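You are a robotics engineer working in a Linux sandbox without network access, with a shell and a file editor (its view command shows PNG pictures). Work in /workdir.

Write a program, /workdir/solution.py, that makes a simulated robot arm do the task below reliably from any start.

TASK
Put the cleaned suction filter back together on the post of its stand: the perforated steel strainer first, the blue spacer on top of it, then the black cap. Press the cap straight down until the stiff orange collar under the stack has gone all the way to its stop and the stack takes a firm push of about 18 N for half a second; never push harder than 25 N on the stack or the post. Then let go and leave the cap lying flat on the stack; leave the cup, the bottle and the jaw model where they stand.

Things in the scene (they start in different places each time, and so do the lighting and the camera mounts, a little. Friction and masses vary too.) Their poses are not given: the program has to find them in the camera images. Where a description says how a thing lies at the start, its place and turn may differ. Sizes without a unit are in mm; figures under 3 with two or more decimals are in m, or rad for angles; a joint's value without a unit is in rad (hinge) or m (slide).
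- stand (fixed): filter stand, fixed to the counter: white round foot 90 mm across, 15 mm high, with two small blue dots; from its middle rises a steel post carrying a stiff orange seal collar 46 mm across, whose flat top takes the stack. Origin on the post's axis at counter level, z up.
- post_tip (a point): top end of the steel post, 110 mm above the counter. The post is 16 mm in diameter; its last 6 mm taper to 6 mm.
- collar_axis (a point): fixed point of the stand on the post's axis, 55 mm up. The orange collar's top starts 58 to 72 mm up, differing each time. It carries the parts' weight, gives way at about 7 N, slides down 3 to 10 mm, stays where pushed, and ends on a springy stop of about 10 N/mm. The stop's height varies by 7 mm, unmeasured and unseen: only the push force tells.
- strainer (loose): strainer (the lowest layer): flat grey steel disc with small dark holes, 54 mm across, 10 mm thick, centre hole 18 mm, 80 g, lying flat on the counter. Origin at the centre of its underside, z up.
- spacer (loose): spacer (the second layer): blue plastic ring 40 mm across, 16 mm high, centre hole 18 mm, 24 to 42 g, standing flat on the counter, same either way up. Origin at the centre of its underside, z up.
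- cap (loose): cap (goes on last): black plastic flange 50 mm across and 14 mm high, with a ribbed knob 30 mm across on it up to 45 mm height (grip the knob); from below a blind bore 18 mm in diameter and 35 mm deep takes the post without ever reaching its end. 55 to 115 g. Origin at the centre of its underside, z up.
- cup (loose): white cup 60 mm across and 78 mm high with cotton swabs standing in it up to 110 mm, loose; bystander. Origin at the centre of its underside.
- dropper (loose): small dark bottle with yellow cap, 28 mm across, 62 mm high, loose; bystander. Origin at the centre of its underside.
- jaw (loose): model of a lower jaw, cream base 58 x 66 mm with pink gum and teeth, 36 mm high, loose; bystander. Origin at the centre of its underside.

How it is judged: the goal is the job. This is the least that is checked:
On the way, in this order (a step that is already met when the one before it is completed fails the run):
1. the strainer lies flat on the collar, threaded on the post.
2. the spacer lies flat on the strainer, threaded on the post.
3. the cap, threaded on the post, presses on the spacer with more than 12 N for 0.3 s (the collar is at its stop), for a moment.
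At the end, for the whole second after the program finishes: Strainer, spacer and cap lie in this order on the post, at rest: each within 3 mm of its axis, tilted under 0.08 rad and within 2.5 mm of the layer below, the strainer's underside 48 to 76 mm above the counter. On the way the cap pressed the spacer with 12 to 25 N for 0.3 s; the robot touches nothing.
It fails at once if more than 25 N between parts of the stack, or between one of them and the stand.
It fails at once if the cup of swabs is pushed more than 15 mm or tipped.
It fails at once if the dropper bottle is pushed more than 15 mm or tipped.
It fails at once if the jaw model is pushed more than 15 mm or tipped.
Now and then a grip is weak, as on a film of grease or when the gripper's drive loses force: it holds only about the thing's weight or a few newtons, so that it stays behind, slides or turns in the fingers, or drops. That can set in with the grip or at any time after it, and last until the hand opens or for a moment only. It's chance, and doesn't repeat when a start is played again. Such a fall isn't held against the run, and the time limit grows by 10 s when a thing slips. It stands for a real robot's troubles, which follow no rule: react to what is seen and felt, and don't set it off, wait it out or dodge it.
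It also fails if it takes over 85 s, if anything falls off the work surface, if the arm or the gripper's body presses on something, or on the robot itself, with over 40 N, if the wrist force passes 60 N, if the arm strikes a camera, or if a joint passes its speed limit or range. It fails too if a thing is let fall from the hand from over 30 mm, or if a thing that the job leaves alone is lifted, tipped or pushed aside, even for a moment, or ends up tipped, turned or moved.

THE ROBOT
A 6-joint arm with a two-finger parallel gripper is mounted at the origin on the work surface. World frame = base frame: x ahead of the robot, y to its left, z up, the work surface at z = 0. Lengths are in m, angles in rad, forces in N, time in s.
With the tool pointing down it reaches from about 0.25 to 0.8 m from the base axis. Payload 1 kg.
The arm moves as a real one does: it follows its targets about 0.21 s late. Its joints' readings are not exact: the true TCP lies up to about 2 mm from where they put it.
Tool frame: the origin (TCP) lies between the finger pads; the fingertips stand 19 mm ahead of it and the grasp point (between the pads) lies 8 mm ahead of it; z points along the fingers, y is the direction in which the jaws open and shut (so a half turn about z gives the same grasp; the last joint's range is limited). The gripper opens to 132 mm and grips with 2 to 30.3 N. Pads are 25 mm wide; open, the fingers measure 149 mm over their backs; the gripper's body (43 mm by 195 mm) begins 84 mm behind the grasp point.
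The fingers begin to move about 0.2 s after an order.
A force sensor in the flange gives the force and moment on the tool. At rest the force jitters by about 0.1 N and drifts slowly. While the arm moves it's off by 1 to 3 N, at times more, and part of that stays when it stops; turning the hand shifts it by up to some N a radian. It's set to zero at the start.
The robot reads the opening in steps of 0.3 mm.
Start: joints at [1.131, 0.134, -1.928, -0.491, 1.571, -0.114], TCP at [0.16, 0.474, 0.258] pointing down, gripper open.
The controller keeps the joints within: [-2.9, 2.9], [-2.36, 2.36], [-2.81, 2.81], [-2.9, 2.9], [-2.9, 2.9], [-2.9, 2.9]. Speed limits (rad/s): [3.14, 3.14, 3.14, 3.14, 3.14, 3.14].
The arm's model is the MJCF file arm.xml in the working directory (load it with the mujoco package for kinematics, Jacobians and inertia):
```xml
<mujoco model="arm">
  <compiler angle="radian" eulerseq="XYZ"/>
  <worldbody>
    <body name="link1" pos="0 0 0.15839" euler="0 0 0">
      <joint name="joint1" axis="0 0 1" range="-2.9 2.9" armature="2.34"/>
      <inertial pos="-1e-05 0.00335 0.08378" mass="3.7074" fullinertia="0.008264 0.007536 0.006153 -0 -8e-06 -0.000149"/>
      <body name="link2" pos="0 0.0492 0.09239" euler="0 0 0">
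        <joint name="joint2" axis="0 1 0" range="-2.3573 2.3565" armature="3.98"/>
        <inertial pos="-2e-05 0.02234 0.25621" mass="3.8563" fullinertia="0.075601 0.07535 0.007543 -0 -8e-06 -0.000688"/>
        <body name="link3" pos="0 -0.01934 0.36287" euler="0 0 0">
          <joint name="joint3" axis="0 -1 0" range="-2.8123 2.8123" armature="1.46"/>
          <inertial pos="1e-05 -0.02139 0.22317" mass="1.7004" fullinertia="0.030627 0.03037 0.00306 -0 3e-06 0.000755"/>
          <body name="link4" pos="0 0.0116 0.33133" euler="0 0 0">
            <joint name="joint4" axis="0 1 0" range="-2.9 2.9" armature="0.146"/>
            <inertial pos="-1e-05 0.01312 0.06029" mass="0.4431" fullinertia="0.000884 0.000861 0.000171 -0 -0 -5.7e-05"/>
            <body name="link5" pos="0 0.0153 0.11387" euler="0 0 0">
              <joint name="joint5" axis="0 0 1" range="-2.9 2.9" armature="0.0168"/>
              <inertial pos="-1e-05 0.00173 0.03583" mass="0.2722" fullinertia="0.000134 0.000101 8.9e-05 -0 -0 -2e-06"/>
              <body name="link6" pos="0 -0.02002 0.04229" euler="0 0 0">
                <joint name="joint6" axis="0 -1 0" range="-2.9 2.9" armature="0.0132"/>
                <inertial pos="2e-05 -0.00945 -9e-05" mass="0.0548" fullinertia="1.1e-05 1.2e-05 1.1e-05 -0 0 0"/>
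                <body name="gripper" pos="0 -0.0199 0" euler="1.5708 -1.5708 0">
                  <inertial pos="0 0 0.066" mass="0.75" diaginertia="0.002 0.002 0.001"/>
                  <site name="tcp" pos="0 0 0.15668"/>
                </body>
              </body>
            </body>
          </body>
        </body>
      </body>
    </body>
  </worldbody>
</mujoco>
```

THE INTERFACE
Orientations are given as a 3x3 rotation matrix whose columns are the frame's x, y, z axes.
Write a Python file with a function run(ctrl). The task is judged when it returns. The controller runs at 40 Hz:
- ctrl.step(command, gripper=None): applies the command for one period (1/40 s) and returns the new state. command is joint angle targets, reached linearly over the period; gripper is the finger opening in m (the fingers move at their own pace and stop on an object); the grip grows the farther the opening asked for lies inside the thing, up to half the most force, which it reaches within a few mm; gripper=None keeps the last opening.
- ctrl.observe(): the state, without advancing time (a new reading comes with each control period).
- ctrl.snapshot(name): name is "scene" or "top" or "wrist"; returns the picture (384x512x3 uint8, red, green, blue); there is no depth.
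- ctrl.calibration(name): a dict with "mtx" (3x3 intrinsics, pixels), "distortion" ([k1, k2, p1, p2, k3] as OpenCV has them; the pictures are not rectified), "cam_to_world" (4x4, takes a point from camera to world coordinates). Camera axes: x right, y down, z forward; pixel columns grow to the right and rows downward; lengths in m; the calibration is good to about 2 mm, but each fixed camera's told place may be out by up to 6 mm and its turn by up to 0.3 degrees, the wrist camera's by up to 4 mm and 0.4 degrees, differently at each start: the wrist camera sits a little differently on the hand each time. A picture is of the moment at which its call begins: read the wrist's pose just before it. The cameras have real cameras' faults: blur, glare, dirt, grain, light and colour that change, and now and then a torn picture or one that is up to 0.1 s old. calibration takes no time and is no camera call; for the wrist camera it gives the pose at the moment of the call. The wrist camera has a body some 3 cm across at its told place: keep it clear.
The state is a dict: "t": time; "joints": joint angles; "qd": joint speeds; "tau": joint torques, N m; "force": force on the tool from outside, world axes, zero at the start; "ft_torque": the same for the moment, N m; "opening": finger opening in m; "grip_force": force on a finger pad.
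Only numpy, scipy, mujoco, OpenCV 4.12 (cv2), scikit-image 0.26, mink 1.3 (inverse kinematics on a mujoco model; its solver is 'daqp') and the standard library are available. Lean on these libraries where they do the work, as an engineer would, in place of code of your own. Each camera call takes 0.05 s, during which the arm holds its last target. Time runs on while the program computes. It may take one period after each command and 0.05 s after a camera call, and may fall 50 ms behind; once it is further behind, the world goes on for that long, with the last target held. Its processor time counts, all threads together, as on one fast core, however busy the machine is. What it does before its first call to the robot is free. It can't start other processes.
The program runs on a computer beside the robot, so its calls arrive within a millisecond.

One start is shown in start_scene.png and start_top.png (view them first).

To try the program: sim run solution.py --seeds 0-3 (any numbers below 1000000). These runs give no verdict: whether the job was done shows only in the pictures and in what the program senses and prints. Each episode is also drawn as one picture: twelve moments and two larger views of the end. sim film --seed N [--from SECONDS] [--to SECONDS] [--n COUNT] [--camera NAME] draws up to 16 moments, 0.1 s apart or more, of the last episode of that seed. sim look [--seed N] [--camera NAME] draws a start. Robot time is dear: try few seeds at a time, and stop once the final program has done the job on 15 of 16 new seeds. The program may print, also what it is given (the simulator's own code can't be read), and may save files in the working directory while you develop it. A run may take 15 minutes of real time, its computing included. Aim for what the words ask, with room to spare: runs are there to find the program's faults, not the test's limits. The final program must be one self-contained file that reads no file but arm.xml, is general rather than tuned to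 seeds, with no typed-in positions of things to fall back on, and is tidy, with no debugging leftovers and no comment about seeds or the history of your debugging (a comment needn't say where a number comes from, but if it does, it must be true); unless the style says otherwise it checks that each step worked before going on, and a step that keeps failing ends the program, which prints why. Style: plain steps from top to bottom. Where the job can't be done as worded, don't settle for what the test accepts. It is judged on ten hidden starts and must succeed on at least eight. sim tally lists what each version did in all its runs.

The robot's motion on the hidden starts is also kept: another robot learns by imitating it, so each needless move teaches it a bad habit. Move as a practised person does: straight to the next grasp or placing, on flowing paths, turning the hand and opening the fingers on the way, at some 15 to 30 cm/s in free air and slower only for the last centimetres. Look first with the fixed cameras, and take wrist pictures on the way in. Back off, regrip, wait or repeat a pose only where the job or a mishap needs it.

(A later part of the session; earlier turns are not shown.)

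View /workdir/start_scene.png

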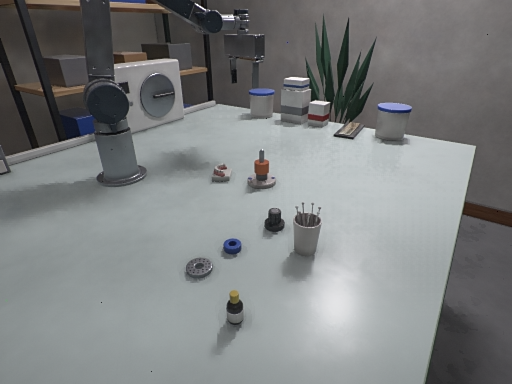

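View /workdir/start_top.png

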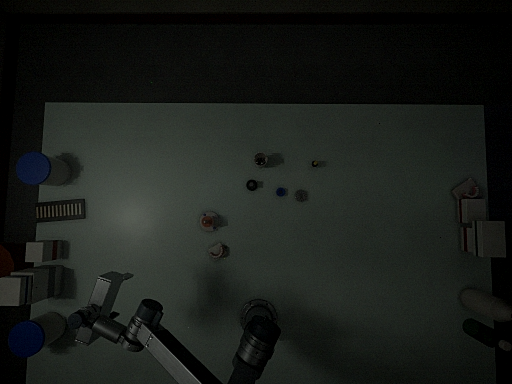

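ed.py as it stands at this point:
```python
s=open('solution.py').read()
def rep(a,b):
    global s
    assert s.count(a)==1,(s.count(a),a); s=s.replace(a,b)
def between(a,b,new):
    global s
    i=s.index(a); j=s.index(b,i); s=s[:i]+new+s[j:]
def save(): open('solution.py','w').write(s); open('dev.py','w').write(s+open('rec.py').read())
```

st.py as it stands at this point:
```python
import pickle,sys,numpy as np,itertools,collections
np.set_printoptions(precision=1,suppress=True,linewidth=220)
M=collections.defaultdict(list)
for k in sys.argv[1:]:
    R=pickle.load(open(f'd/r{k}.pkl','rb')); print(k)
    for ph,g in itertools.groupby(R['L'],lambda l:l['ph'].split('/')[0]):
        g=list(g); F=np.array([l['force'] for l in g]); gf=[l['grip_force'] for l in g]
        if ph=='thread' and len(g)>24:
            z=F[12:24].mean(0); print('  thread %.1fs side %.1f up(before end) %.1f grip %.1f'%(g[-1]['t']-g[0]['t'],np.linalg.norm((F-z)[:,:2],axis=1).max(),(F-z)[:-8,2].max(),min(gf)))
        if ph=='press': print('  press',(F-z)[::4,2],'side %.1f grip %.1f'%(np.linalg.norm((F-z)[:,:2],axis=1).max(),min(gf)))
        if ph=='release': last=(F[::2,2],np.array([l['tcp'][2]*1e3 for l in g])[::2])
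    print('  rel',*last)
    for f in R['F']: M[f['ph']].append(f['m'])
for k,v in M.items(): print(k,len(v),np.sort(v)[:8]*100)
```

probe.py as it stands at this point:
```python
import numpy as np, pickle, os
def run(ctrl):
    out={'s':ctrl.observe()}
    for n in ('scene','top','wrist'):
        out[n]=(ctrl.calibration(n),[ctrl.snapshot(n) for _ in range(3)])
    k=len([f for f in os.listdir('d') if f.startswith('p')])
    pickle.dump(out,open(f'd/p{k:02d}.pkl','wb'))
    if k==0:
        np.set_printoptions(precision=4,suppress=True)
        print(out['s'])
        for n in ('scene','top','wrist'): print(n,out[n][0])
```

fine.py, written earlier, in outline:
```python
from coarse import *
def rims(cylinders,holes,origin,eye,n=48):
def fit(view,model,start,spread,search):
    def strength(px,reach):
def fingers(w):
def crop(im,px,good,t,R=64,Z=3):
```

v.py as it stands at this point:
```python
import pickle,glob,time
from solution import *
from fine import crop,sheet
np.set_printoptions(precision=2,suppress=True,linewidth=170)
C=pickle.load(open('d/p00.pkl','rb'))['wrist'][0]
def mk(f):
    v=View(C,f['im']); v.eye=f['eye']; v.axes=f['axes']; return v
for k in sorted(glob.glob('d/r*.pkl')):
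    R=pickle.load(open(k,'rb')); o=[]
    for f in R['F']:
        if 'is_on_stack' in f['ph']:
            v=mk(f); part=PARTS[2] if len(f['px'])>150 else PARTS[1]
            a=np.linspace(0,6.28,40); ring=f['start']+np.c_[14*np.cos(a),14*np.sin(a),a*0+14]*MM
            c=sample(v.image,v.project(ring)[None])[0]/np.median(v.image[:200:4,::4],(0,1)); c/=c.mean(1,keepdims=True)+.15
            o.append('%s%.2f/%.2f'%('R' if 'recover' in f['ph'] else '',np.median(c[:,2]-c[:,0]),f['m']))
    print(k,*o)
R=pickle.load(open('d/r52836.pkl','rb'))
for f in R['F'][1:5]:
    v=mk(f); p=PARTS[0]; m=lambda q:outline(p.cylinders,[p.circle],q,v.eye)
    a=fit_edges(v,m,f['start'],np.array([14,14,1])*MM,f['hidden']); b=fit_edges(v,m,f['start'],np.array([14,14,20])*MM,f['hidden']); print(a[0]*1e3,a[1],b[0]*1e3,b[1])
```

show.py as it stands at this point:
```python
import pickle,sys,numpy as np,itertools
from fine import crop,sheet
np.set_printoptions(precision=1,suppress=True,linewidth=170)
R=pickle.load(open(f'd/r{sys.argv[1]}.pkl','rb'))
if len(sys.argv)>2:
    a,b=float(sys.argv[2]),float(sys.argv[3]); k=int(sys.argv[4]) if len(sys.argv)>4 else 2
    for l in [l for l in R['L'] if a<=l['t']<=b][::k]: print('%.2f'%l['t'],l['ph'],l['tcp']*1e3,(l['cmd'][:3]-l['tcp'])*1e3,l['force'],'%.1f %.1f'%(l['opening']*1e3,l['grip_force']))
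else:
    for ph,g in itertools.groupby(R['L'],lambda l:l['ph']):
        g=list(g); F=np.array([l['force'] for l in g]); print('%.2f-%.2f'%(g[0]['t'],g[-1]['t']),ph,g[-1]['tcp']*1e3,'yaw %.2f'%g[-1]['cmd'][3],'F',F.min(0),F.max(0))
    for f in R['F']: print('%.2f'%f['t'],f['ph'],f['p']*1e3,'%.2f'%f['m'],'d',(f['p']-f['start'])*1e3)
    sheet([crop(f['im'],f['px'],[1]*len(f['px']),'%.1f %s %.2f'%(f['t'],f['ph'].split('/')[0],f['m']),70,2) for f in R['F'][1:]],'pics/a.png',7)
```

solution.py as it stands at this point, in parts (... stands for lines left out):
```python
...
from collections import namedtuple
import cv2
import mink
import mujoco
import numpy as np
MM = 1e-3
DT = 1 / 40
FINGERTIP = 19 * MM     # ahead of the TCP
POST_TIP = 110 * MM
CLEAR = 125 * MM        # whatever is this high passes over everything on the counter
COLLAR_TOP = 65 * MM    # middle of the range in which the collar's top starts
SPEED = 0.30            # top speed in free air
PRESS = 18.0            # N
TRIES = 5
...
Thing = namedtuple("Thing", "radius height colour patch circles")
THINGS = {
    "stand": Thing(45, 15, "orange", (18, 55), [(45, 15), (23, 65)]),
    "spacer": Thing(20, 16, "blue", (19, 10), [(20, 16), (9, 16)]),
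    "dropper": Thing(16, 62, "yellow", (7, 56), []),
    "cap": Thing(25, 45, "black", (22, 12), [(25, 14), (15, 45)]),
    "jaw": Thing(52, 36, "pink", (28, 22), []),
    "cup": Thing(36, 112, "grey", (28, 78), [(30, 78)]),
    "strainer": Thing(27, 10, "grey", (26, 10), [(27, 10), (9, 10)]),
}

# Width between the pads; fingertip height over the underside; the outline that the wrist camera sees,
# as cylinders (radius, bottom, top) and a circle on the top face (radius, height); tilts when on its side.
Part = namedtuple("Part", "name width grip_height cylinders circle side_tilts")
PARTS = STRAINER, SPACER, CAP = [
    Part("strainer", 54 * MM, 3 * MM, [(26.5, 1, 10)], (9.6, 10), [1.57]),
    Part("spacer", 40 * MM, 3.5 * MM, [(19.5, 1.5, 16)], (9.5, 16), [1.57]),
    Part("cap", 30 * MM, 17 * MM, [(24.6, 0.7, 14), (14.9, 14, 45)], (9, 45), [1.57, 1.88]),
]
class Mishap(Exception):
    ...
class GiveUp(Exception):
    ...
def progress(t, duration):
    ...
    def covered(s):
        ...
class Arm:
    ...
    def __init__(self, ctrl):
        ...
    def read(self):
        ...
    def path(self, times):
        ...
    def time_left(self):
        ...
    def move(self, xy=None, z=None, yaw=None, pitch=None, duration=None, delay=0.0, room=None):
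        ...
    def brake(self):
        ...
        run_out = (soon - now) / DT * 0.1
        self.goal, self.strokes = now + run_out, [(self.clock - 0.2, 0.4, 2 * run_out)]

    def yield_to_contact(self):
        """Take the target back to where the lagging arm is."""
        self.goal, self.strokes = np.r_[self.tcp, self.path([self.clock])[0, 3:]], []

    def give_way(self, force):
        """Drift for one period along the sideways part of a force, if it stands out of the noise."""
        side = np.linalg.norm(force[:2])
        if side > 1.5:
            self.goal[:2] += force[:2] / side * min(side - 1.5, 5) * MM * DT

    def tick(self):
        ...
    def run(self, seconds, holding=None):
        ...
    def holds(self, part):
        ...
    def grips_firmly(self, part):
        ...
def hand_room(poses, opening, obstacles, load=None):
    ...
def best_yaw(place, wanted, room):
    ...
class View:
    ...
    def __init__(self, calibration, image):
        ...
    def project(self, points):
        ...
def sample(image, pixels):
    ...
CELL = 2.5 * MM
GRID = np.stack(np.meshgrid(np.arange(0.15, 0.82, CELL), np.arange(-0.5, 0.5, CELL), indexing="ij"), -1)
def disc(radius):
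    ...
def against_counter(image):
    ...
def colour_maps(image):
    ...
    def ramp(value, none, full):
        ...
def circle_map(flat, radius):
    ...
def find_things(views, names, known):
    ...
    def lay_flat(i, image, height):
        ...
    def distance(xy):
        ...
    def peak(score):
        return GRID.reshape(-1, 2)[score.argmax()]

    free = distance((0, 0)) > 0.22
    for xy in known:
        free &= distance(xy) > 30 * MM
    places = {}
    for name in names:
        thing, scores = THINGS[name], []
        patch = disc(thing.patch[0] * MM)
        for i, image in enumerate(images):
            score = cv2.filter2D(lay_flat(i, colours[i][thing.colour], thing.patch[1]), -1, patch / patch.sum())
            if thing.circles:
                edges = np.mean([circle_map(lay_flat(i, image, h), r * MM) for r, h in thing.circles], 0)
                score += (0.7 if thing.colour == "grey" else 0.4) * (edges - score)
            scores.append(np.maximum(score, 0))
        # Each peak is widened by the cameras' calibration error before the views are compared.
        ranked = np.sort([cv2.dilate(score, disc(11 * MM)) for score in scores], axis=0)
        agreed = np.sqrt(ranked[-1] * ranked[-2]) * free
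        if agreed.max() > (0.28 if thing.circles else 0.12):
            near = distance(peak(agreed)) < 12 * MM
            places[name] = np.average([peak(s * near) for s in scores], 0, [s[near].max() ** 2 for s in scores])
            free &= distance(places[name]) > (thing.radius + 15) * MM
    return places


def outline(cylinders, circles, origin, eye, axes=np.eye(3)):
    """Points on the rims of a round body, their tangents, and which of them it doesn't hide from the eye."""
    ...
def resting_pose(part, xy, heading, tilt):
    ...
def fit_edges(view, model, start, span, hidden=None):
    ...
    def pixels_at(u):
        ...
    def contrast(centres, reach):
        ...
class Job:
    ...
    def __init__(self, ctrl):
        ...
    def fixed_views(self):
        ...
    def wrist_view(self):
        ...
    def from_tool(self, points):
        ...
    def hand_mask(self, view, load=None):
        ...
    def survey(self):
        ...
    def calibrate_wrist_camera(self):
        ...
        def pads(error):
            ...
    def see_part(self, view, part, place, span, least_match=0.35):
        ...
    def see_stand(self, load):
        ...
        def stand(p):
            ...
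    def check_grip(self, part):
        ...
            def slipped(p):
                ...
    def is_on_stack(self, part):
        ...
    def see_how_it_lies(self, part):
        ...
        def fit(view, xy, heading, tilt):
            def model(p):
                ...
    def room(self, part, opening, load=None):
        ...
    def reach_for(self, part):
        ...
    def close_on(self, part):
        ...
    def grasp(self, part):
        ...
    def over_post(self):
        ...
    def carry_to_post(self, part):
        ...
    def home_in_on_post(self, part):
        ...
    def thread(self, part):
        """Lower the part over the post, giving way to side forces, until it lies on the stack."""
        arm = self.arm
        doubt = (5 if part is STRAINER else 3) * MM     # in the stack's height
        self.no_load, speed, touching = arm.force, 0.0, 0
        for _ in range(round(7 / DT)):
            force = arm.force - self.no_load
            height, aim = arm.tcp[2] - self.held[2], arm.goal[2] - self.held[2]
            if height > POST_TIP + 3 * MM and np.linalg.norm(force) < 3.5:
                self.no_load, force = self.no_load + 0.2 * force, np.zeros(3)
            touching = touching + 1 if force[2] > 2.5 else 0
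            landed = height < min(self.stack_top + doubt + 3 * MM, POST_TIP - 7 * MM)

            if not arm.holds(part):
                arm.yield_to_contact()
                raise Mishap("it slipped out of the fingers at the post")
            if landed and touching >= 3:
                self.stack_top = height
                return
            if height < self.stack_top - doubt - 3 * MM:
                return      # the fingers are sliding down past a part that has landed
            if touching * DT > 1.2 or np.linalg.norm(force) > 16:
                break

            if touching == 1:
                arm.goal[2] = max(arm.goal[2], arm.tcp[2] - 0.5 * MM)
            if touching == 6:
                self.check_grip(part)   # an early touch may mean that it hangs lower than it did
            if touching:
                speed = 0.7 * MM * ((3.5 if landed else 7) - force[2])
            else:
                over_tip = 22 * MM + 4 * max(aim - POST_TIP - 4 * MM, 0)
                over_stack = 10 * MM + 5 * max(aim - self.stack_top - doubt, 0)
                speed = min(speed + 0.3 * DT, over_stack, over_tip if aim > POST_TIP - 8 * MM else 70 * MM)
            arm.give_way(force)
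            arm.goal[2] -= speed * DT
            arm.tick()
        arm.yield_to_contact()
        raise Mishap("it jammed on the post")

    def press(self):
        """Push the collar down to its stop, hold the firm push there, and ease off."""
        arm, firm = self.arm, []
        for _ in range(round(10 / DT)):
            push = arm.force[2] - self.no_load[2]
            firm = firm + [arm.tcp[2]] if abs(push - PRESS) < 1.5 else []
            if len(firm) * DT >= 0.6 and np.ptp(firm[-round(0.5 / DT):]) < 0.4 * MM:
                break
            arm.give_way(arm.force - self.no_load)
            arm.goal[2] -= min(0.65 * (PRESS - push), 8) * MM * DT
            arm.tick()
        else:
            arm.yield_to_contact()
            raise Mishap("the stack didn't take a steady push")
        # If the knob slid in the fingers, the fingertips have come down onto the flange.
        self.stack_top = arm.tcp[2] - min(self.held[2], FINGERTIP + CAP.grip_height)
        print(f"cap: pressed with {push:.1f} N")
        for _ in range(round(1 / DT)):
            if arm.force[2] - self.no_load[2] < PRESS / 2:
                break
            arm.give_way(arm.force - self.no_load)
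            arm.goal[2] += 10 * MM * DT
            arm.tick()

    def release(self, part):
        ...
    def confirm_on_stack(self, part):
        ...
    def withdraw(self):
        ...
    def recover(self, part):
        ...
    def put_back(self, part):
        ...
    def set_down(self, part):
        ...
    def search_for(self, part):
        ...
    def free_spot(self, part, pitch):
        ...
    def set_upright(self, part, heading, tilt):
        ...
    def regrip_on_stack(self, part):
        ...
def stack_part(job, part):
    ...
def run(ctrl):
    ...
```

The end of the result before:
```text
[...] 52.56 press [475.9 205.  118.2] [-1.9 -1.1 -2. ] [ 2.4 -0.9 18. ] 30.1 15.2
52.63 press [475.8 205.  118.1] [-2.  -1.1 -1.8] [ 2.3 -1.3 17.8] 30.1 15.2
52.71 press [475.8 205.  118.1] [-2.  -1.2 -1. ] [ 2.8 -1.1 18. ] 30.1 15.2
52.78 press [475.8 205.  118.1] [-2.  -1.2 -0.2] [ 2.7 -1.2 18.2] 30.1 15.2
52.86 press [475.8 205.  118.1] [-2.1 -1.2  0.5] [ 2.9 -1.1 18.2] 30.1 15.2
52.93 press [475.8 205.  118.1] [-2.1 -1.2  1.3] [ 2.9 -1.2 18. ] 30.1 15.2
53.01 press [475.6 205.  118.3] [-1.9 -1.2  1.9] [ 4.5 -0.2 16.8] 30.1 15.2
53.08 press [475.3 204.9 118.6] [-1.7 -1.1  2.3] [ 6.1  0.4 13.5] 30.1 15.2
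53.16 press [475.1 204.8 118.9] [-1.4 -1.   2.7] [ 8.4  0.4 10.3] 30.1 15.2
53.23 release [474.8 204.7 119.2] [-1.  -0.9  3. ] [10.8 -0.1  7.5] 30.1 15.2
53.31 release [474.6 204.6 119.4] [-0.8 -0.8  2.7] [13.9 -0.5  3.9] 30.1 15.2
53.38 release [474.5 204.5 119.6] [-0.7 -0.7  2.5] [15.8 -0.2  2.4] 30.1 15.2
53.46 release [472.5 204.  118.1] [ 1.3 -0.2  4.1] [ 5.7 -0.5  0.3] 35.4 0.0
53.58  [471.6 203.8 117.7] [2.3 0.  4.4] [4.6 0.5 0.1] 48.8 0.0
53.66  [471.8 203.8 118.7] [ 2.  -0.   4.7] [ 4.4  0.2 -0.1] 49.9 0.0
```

```bash
cd /workdir; cat > e5.py <<'E'
from ed import *
between("    def give_way(","    def tick(","")
rep("            arm.give_way(force)\n","""            side = np.linalg.norm(force[:2])
            if side > 1.5:
                arm.goal[:2] += force[:2] / side * min(side - 1.5, 5) * MM * DT
""")
rep("        arm, firm = self.arm, []\n","        arm, firm = self.arm, []\n        centre = arm.goal[:2].copy()\n")
rep("            push = arm.force[2] - self.no_load[2]\n","            side, push = (arm.force - self.no_load)[:2], arm.force[2] - self.no_load[2]\n")
rep("""            arm.give_way(arm.force - self.no_load)
            arm.goal[2] -= min(0.65 * (PRESS - push), 8) * MM * DT
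""","""            arm.goal[:2] += 0.07 * (centre + 0.2 * MM * side - arm.goal[:2])    # yields like a damped spring
            arm.goal[2] -= min((0.6 if push < PRESS else 1.2) * (PRESS - push), 8) * MM * DT
""")
rep("            arm.give_way(arm.force - self.no_load)\n","")
rep("""{push:.1f} N")
""","""{push:.1f} N")
        arm.move(centre, duration=0.3)
""")
save()
E
python e5.py; sim run dev.py --seeds 8-10 | grep -v drawn; python st.py 72365 56495 20903 | grep -E "press|rel"; for k in 72365 56495 20903; do python show.py $k | grep yaw | tail -3|head -2; done
sim run probe.py --seeds 20-35 >/dev/null
cat > v.py <<'E'
import pickle,glob,collections,numpy as np
src=open('solution.py').read().replace("        if agreed.max() >","        S[name].append((agreed.max(),(agreed*(distance(peak(agreed))>.05)).max()))\n        if agreed.max() >")
exec(src)
from fine import sheet
np.set_printoptions(precision=2,suppress=True,linewidth=170)
rng=np.random.default_rng(0); ref={}; ims=[]
for dark in (0,1):
    S=collections.defaultdict(list)
    for f in sorted(glob.glob('d/p*.pkl')):
        p=pickle.load(open(f,'rb')); vs=[View(p[n][0],p[n][1][0]) for n in('scene','top')]
        if dark: vs[1].image=np.clip(np.round(vs[1].image*38/vs[1].image[150:250,200:330].mean()+rng.normal(0,3,vs[1].image.shape)),0,255).astype(np.float32)
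        r=find_things(vs,THINGS,[])
        if not dark:
            ref[f]=r; im=p['scene'][1][0].copy()
            for n,xy in r.items():
                u=vs[0].project(np.r_[xy,0]).astype(int); cv2.putText(im,n,(int(u[0]),int(u[1])),0,.4,(255,0,0))
            ims.append(im[110:370,90:420])
        for n in THINGS:
            if n not in r or n not in ref[f] or np.linalg.norm(r[n]-ref[f][n])>.008: print('DIFF',dark,f,n,r.get(n),ref[f].get(n))
    for n,v in S.items(): v=np.array(v); print(dark,n,len(v),'lowest',np.sort(v[:,0])[:3],'worst ratio',np.sort(v[:,1]/v[:,0])[-3:])
sheet(ims[8:],'pics/a.png',4)
E
python v.py
```

View /workdir/pics/a.png

```text
seed 8: ran (29.72 s, 0.38 s of it while the program computed)
  peaks (forces smoothed over 0.04 s; joint_speed as a share of its limit): {'wrist_N': 18.52, 'joint_speed': 0.38}
  printed:
    strainer: on the post, 67 mm up
    spacer: on the post, 77 mm up
    cap: pressed with 17.6 N
    cap: on the post, 83 mm up
    The filter is assembled and pressed home.
    LOG 72365
seed 9: ran (30.57 s, 0.38 s of it while the program computed)
  peaks (forces smoothed over 0.04 s; joint_speed as a share of its limit): {'wrist_N': 20.8, 'joint_speed': 0.25}
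  printed:
    strainer: on the post, 72 mm up
    spacer: on the post, 80 mm up
    cap: pressed with 18.6 N
    cap: on the post, 88 mm up
    The filter is assembled and pressed home.
    LOG 56495
seed 10: ran (30.75 s, 0.35 s of it while the program computed)
  peaks (forces smoothed over 0.04 s; joint_speed as a share of its limit): {'wrist_N': 18.17, 'joint_speed': 0.29}
  printed:
    strainer: on the post, 66 mm up
    spacer: on the post, 76 mm up
    cap: pressed with 17.5 N
    cap: on the post, 87 mm up
    The filter is assembled and pressed home.
    LOG 20903
3 run
  press [ 4.9  5.3  5.9  5.5  5.9  5.3  5.4  5.9  5.8  5.8  5.5  5.8  5.9  6.   6.   9.7 12.5 14.4 15.7 16.5 16.6 16.4 16.8 17.  17.3 17.2 17.7 17.8 17.9 17.8 18.1 18.1 19.3 18.6 14.9 11.9] side 5.2 grip 15.2
  rel [ 7.1  5.   2.4  1.7  0.9 -0.2] [119.7 119.9 120.1 120.2 119.7 118.8]
  press [ 5.8  6.   6.5  6.1  6.2  6.5  5.5  5.6  6.4  6.2  5.9  6.1  6.7  6.   6.1  6.3  6.4  6.1  8.2 11.1 12.9 14.4 15.2 15.2 15.5 15.9 16.1 16.1 16.3 16.4 16.8 16.4 16.8 18.3 18.2 18.4 18.7 18.6 18.9 18.8 18.5 16.2 14.6
  rel [7.4 6.5 5.7 5.2 0.5 0.4] [122.3 122.5 122.5 122.6 122.2 121.7]
  press [ 4.1  4.4  4.6  5.9  5.5  5.6  5.5  5.4  4.8  5.4  5.2  6.8  8.7  9.9 11.8 12.5 13.4 14.7 14.9 15.1 15.9 16.1 16.3 16.5 16.5 17.  17.  17.  17.1 17.8 17.5 17.5 17.6 17.6 17.7 17.3 16.3 16.3 15.8 13.3 11.5] side 5.9 grip 15.1
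  rel [10.4  9.2  8.2  7.5  1.9  0.1] [120.8 121.  121.1 121.1 120.6 119.5]
23.75-27.32 press [475.  204.4 119.6] yaw 2.44 F [ 0.8 -2.8  4.3] [ 9.9  2.  19.1]
27.35-27.62 release [472.9 203.8 118.8] yaw 2.44 F [ 4.4 -0.5 -1.1] [14.9  1.1  7.1]
23.52-28.15 press [607.5 162.1 122.2] yaw 1.24 F [-10.1  -5.9   4.9] [ 0.3 -2.1 18.3]
28.18-28.45 release [605.6 161.9 121.5] yaw 1.24 F [-0.4 -2.2 -1.5] [1.5 0.1 7.4]
24.32-28.32 press [657.8 246.5 120.8] yaw 1.24 F [-5.4 -3.1  3.9] [ 2.6  0.4 17.6]
28.35-28.62 release [655.5 245.8 119.4] yaw 1.24 F [-0.7 -0.7 -2.1] [ 6.   0.2 10.4]
0 stand 24 lowest [0.38 0.39 0.44] worst ratio [0.35 0.36 0.39]
0 spacer 24 lowest [0.46 0.55 0.65] worst ratio [0.31 0.39 0.53]
0 dropper 24 lowest [0.16 0.66 0.68] worst ratio [0.   0.   0.04]
0 cap 24 lowest [0.44 0.57 0.6 ] worst ratio [0.4  0.44 0.46]
0 jaw 24 lowest [0.32 0.32 0.34] worst ratio [0.95 0.98 0.99]
0 cup 24 lowest [0.58 0.58 0.61] worst ratio [0.86 0.91 0.93]
0 strainer 24 lowest [0.63 0.69 0.69] worst ratio [0.7  0.73 0.8 ]
DIFF 1 d/p02.pkl jaw [0.61 0.27] [0.37 0.15]
DIFF 1 d/p09.pkl dropper None [ 0.69 -0.21]
DIFF 1 d/p09.pkl jaw [0.35 0.2 ] [0.5 0.2]
DIFF 1 d/p14.pkl jaw [0.53 0.29] [0.29 0.12]
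DIFF 1 d/p23.pkl jaw [0.3 0.2] [0.41 0.28]
1 stand 24 lowest [0.36 0.37 0.43] worst ratio [0.34 0.35 0.35]
1 spacer 24 lowest [0.4  0.55 0.61] worst ratio [0.3  0.41 0.59]
1 dropper 24 lowest [0.   0.58 0.68] worst ratio [0.   0.   0.03]
1 cap 24 lowest [0.34 0.56 0.58] worst ratio [0.43 0.43 0.53]
1 jaw 24 lowest [0.3  0.33 0.35] worst ratio [0.98 1.   1.  ]
1 cup 24 lowest [0.56 0.57 0.58] worst ratio [0.84 0.88 0.92]
1 strainer 24 lowest [0.6  0.67 0.67] worst ratio [0.72 0.74 0.83]
```

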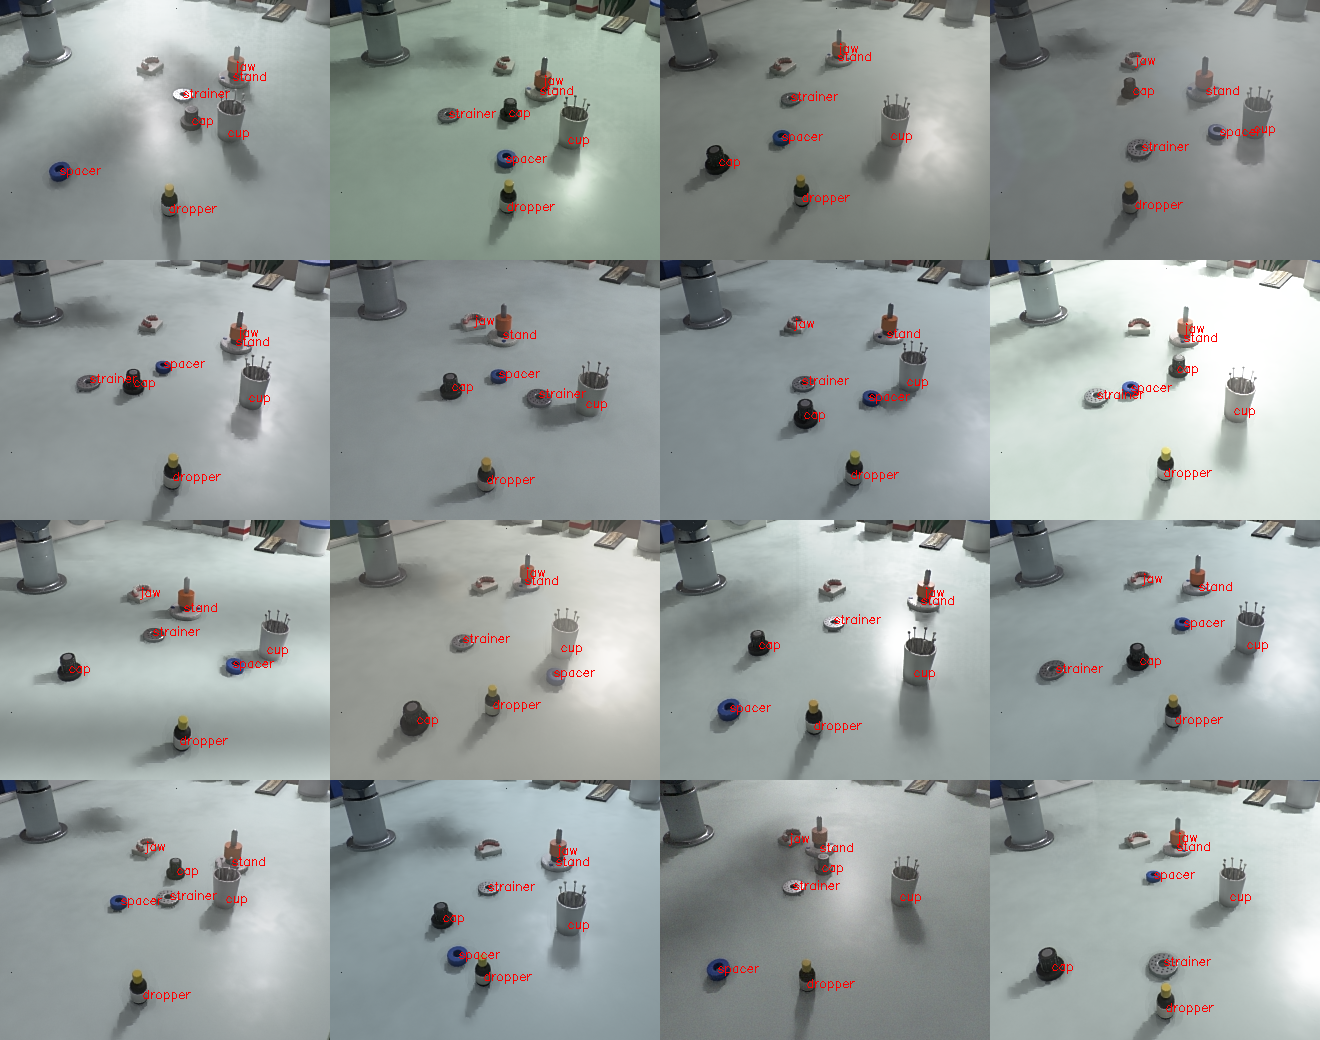

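```bash
cd /workdir; cat > e6.py <<'E'
from ed import *
rep("""        # Each peak is widened by the cameras' calibration error before the views are compared.
""","""        # Peaks are widened by the cameras' calibration error; glare in one view weakens a match but can't veto it.
""")
rep("np.sqrt(ranked[-1] * ranked[-2]) * free","np.sqrt(ranked[-1] * np.maximum(ranked[-2], 0.07 * ranked[-1])) * free")
rep("""> (thing.radius + 15) * MM
""","""> (thing.radius + 15) * MM
            if name == "stand":     # the collar would pass for the jaw model's gum
                for view, colour in zip(views, colours):
                    collar = view.project(outline([(40, 10, 85)], [], np.r_[places[name], 0], view.eye)[0])
                    cv2.fillConvexPoly(colour["pink"], cv2.convexHull(collar.astype(np.int32)), 0)
""")
rep("(28, 78), [(30, 78)])","(28, 78), [(30, 78)])")
save()
E
python e6.py; sed -i 's/S\[name\].append((agreed.max(),(agreed\*(distance(peak(agreed))>.05)).max()))/sec=agreed*(distance(peak(agreed))>.05); S[name].append((agreed.max(),sec.max())); (sec.max()>.78*agreed.max()) and print(f,name,peak(agreed),peak(sec),sec.max()\/agreed.max(),[s[distance(peak(sec))<.012].max() for s in scores],places[\\"stand\\"])/' v.py; python v.py; python show.py 56495 | grep -v yaw; python show.py 56495 22 28.5 5
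```

View /workdir/pics/a.png

```text
d/p01.pkl cup [0.68 0.03] [ 0.52 -0.04] 0.79488313 [np.float32(0.40211612), np.float32(0.6735991)] [0.54 0.23]
d/p03.pkl cup [0.73 0.02] [0.64 0.01] 0.8114583 [np.float32(0.39315438), np.float32(0.7299483)] [0.6  0.11]
d/p07.pkl cup [ 0.69 -0.02] [0.44 0.03] 0.8638345 [np.float32(0.44942006), np.float32(0.8275521)] [0.61 0.1 ]
d/p08.pkl jaw [ 0.7  -0.19] [ 0.66 -0.22] 0.8236669 [np.float32(0.028963909), np.float32(0.0547952)] [0.57 0.24]
DIFF 0 d/p08.pkl jaw None None
d/p18.pkl cup [0.73 0.  ] [0.48 0.06] 0.92522866 [np.float32(0.35316008), np.float32(0.8015691)] [0.63 0.3 ]
d/p20.pkl cup [0.67 0.03] [ 0.56 -0.04] 0.9105183 [np.float32(0.35713172), np.float32(0.7770396)] [0.61 0.18]
0 stand 24 lowest [0.38 0.39 0.44] worst ratio [0.35 0.36 0.39]
0 spacer 24 lowest [0.46 0.55 0.65] worst ratio [0.31 0.39 0.53]
0 dropper 24 lowest [0.23 0.66 0.68] worst ratio [0.08 0.12 0.67]
0 cap 24 lowest [0.44 0.57 0.6 ] worst ratio [0.4  0.44 0.46]
0 jaw 24 lowest [0.05 0.31 0.32] worst ratio [0.58 0.59 0.82]
0 cup 24 lowest [0.58 0.58 0.61] worst ratio [0.86 0.91 0.93]
0 strainer 24 lowest [0.63 0.69 0.69] worst ratio [0.51 0.52 0.56]
d/p03.pkl cup [0.73 0.02] [0.64 0.01] 0.8131243 [np.float32(0.39315438), np.float32(0.66624415)] [0.59 0.11]
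d/p07.pkl cup [ 0.69 -0.02] [0.44 0.03] 0.83711857 [np.float32(0.44942006), np.float32(0.7114361)] [0.61 0.1 ]
d/p08.pkl jaw [ 0.7  -0.19] [ 0.66 -0.22] 0.99411213 [np.float32(0.03243696), np.float32(0.09998489)] [0.57 0.24]
DIFF 1 d/p08.pkl jaw None None
d/p18.pkl cup [0.73 0.01] [0.48 0.06] 0.9220755 [np.float32(0.35316008), np.float32(0.75458324)] [0.63 0.3 ]
d/p20.pkl cup [0.67 0.03] [ 0.56 -0.04] 0.8823927 [np.float32(0.35713172), np.float32(0.7005474)] [0.61 0.18]
1 stand 24 lowest [0.36 0.37 0.43] worst ratio [0.34 0.35 0.35]
1 spacer 24 lowest [0.4  0.55 0.61] worst ratio [0.3  0.41 0.59]
1 dropper 24 lowest [0.23 0.58 0.68] worst ratio [0.07 0.1  0.69]
1 cap 24 lowest [0.34 0.56 0.58] worst ratio [0.43 0.43 0.53]
1 jaw 24 lowest [0.06 0.3  0.33] worst ratio [0.59 0.59 0.99]
1 cup 24 lowest [0.56 0.57 0.58] worst ratio [0.84 0.88 0.92]
1 strainer 24 lowest [0.6  0.67 0.67] worst ratio [0.55 0.55 0.66]
0.47 calibrate_wrist_camera [-0.7 -1.3 -1.3] 0.99 d [-0.7 -1.3 -1.3]
3.42 reach_for/see_part [ 513.8 -143.8    0.5] 0.73 d [-4.4 -5.2  0.5]
3.67 reach_for/see_part [ 513.9 -144.     0.4] 0.79 d [ 0.1 -0.2  0.4]
4.78 grasp/see_part [ 513.6 -144.9   -0.1] 0.75 d [ 0.2 -1.  -0.1]
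6.20 carry_to_post/check_grip [-1.2 41. ] 0.63 d [-3. 41.]
6.55 carry_to_post/home_in_on_post/see_stand [607.7 161.2  71.2] 0.60 d [-7.4  4.7  6.2]
6.85 carry_to_post/home_in_on_post/see_stand [607.6 161.4  74. ] 0.65 d [-0.1  0.3  9. ]
6.90 carry_to_post/check_grip [ 0.2 33.7] 0.54 d [-2.8 33.7]
9.75 confirm_on_stack/is_on_stack/see_part [608.2 161.8  72. ] 0.71 d [0.6 0.3 0.4]
10.93 reach_for/see_part [536.5  15.4   0.3] 0.76 d [-1.5 -6.   0.3]
11.18 reach_for/see_part [536.7  15.3   0.1] 0.69 d [ 0.2 -0.1  0.1]
12.28 grasp/see_part [536.6  14.8  -0.1] 0.70 d [ 0.5 -0.6 -0.1]
13.20 carry_to_post/check_grip [ 0.  13.6] 0.73 d [-4.4 13.6]
13.75 carry_to_post/check_grip [ 0.1 24.4] 0.66 d [-4.4 24.4]
16.18 confirm_on_stack/is_on_stack/see_part [608.  161.4  81.1] 0.65 d [0.4 0.  0.7]
18.12 reach_for/see_part [ 571.9 -266.2   -0.2] 0.66 d [-4.1 -6.1 -0.2]
18.38 reach_for/see_part [ 572.1 -266.1    0.4] 0.67 d [0.2 0.2 0.4]
19.48 grasp/see_part [ 572.5 -267.     0.3] 0.68 d [ 0.3 -0.9  0.3]
21.27 carry_to_post/check_grip [ 0.  12.1] 0.68 d [-5.  12.1]
21.82 carry_to_post/check_grip [ 0.1 13.1] 0.64 d [-5.  13.1]
28.45 confirm_on_stack/is_on_stack/see_part [607.3 161.5  88. ] 0.63 d [-0.3  0.1  2.5]
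22.00 thread [607.  158.3 161.7] [ 0.4  4.  -3.1] [-0.2 -0.3 -0.4] 29.6 15.1
22.12 thread [606.8 160.5 159.8] [ 0.6  1.8 -6.6] [ 0.2 -0.2 -0.9] 29.6 15.1
22.25 thread [607.9 161.4 156.6] [-0.5  0.9 -6.8] [-0.9  0.1 -0.8] 29.6 15.1
22.38 thread [608.9 162.  153.5] [-1.6  0.3 -6.5] [-0.3  0.2 -0. ] 29.6 15.1
22.50 thread [608.3 162.2 149.7] [-0.9  0.1 -5.4] [-0.1  0.5 -0.9] 29.6 15.1
22.62 thread [607.7 162.3 146.3] [-0.4  0.  -4.8] [-0.5 -0.4 -0.3] 29.6 15.1
22.75 thread [607.6 162.3 143.4] [-0.3 -0.  -4.6] [-0.1 -0.4 -0.3] 29.6 15.1
22.88 thread [607.5 162.3 140.5] [-0.1  0.  -4.1] [-0.3 -1.   0.1] 29.6 15.1
23.00 thread [607.3 162.3 137.8] [-0.   0.1 -2.8] [-0.4 -0.6 -0.3] 29.6 15.1
23.12 thread [607.4 162.3 136. ] [-0.   0.1 -2.2] [-0.1 -2.1 -0.6] 29.6 15.1
23.25 thread [607.4 162.3 134.7] [-0.1  0.  -2.1] [-0.5 -1.5 -0.4] 29.6 15.1
23.38 thread [607.4 162.3 133.4] [-0.1 -0.  -2.1] [-0.  -1.6 -0.2] 29.6 15.1
23.50 thread [607.6 162.2 132.7] [-0.4 -0.1 -0.3] [-2.9 -3.1  4.4] 29.6 15.2
23.62 press [607.7 162.2 132.6] [-0.7 -0.2 -1.1] [-3.3 -3.8  5.3] 29.6 15.2
23.75 press [607.7 162.2 132.6] [-0.8 -0.4 -2. ] [-3.2 -3.4  5.6] 29.6 15.2
23.88 press [607.7 162.2 132.5] [-0.8 -0.5 -2.8] [-3.1 -3.7  5.8] 29.6 15.2
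24.00 press [607.6 162.2 131.7] [-0.8 -0.6 -2.9] [-2.5 -3.7  5.3] 29.6 15.2
24.12 press [607.6 162.2 130.9] [-0.8 -0.6 -3. ] [-2.6 -3.6  4.9] 29.6 15.2
24.25 press [607.6 162.2 130. ] [-0.8 -0.6 -3. ] [-2.6 -3.4  5.4] 29.6 15.2
24.38 press [607.6 162.2 129.1] [-0.8 -0.7 -3. ] [-2.2 -3.5  5.7] 29.6 15.2
24.50 press [607.6 162.2 128.2] [-0.8 -0.7 -3. ] [-2.  -3.4  5.4] 29.6 15.2
24.62 press [607.6 162.2 127.3] [-0.7 -0.7 -3. ] [-2.6 -3.4  5.5] 29.6 15.2
24.75 press [607.6 162.2 126.4] [-0.8 -0.7 -3. ] [-2.2 -3.3  6.3] 29.6 15.2
24.88 press [607.6 162.2 125.6] [-0.8 -0.7 -2.9] [-2.6 -3.3  5.5] 29.6 15.2
25.00 press [607.6 162.2 124.7] [-0.8 -0.7 -3. ] [-2.9 -3.6  5.5] 29.6 15.2
25.12 press [607.6 162.2 123.8] [-0.8 -0.7 -3. ] [-2.8 -3.3  5.8] 29.6 15.2
25.25 press [607.6 162.1 123. ] [-0.8 -0.7 -3. ] [-2.3 -3.9  5.9] 29.6 15.2
25.38 press [607.7 162.1 122.4] [-1.  -0.7 -3.2] [-4.8 -3.9  8.9] 29.6 15.2
25.50 press [607.8 162.1 122.1] [-1.2 -0.7 -3.5] [-7.2 -5.2 12. ] 29.6 15.2
25.62 press [607.8 162.1 121.9] [-1.5 -0.8 -3.6] [-8.2 -5.8 13.7] 29.6 15.2
25.75 press [607.8 162.1 121.9] [-1.7 -0.9 -3.8] [-8.5 -5.8 14.7] 29.6 15.2
25.88 press [607.8 162.1 121.8] [-1.9 -1.  -4. ] [-8.3 -5.8 14.8] 29.6 15.2
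26.00 press [607.8 162.1 121.8] [-1.9 -1.  -4.1] [-7.9 -5.4 15.3] 29.6 15.2
26.12 press [607.8 162.1 121.7] [-2.  -1.  -4.2] [-7.8 -5.5 15.4] 29.6 15.2
26.25 press [607.8 162.1 121.7] [-2.  -1.  -4.4] [-8.3 -5.5 15.6] 29.6 15.2
26.38 press [607.8 162.1 121.7] [-2.  -1.  -4.5] [-8.2 -5.3 15.8] 29.6 15.2
26.50 press [607.8 162.1 121.7] [-2.1 -1.  -4.6] [-8.  -5.3 15.7] 29.6 15.2
26.62 press [607.8 162.1 121.7] [-2.1 -1.  -4.7] [-8.2 -5.3 15.8] 29.6 15.2
26.75 press [607.8 162.1 121.5] [-2.1 -1.  -4.7] [-9.3 -5.3 16.9] 29.6 15.2
26.88 press [607.8 162.1 121.5] [-2.2 -1.  -4.6] [-9.6 -5.3 17.8] 29.6 15.2
27.00 press [607.8 162.1 121.5] [-2.3 -1.  -4.5] [-10.1  -5.7  17.8] 29.6 15.2
27.12 press [607.8 162.1 121.4] [-2.3 -1.  -4.4] [-9.1 -5.3 18.1] 29.6 15.2
27.25 press [607.8 162.1 121.4] [-2.3 -1.  -4.1] [-9.1 -5.4 18.2] 29.6 15.2
27.38 press [607.8 162.1 121.4] [-1.4 -0.5 -2.8] [-9.2 -5.3 18.3] 29.6 15.2
27.50 press [607.8 162.1 121.4] [-0.5  0.1 -1.6] [-9.  -5.3 18. ] 29.6 15.2
27.62 press [607.7 162.1 121.4] [-0.5  0.1 -0.3] [-5.2 -4.6 15.5] 29.6 15.2
27.75 press [607.7 162.1 121.5] [-0.4  0.1  0.8] [-4.4 -4.1 14.5] 29.6 15.2
27.88 press [607.7 162.1 121.6] [-0.4  0.1  2. ] [-3.7 -3.9 13.2] 29.6 15.2
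28.00 press [607.7 162.1 121.7] [-0.4  0.1  3.2] [-2.8 -3.7 12.9] 29.6 15.2
28.12 press [607.5 162.1 122.1] [-0.3  0.1  4. ] [-0.1 -2.3  8.7] 29.6 15.2
28.25 release [607.2 162.1 122.5] [0.1 0.1 3.9] [ 1.4 -1.   5.9] 29.6 15.2
28.38 release [606.5 162.  122.2] [0.8 0.1 4.1] [0.  0.1 0.5] 31.2 0.0
```

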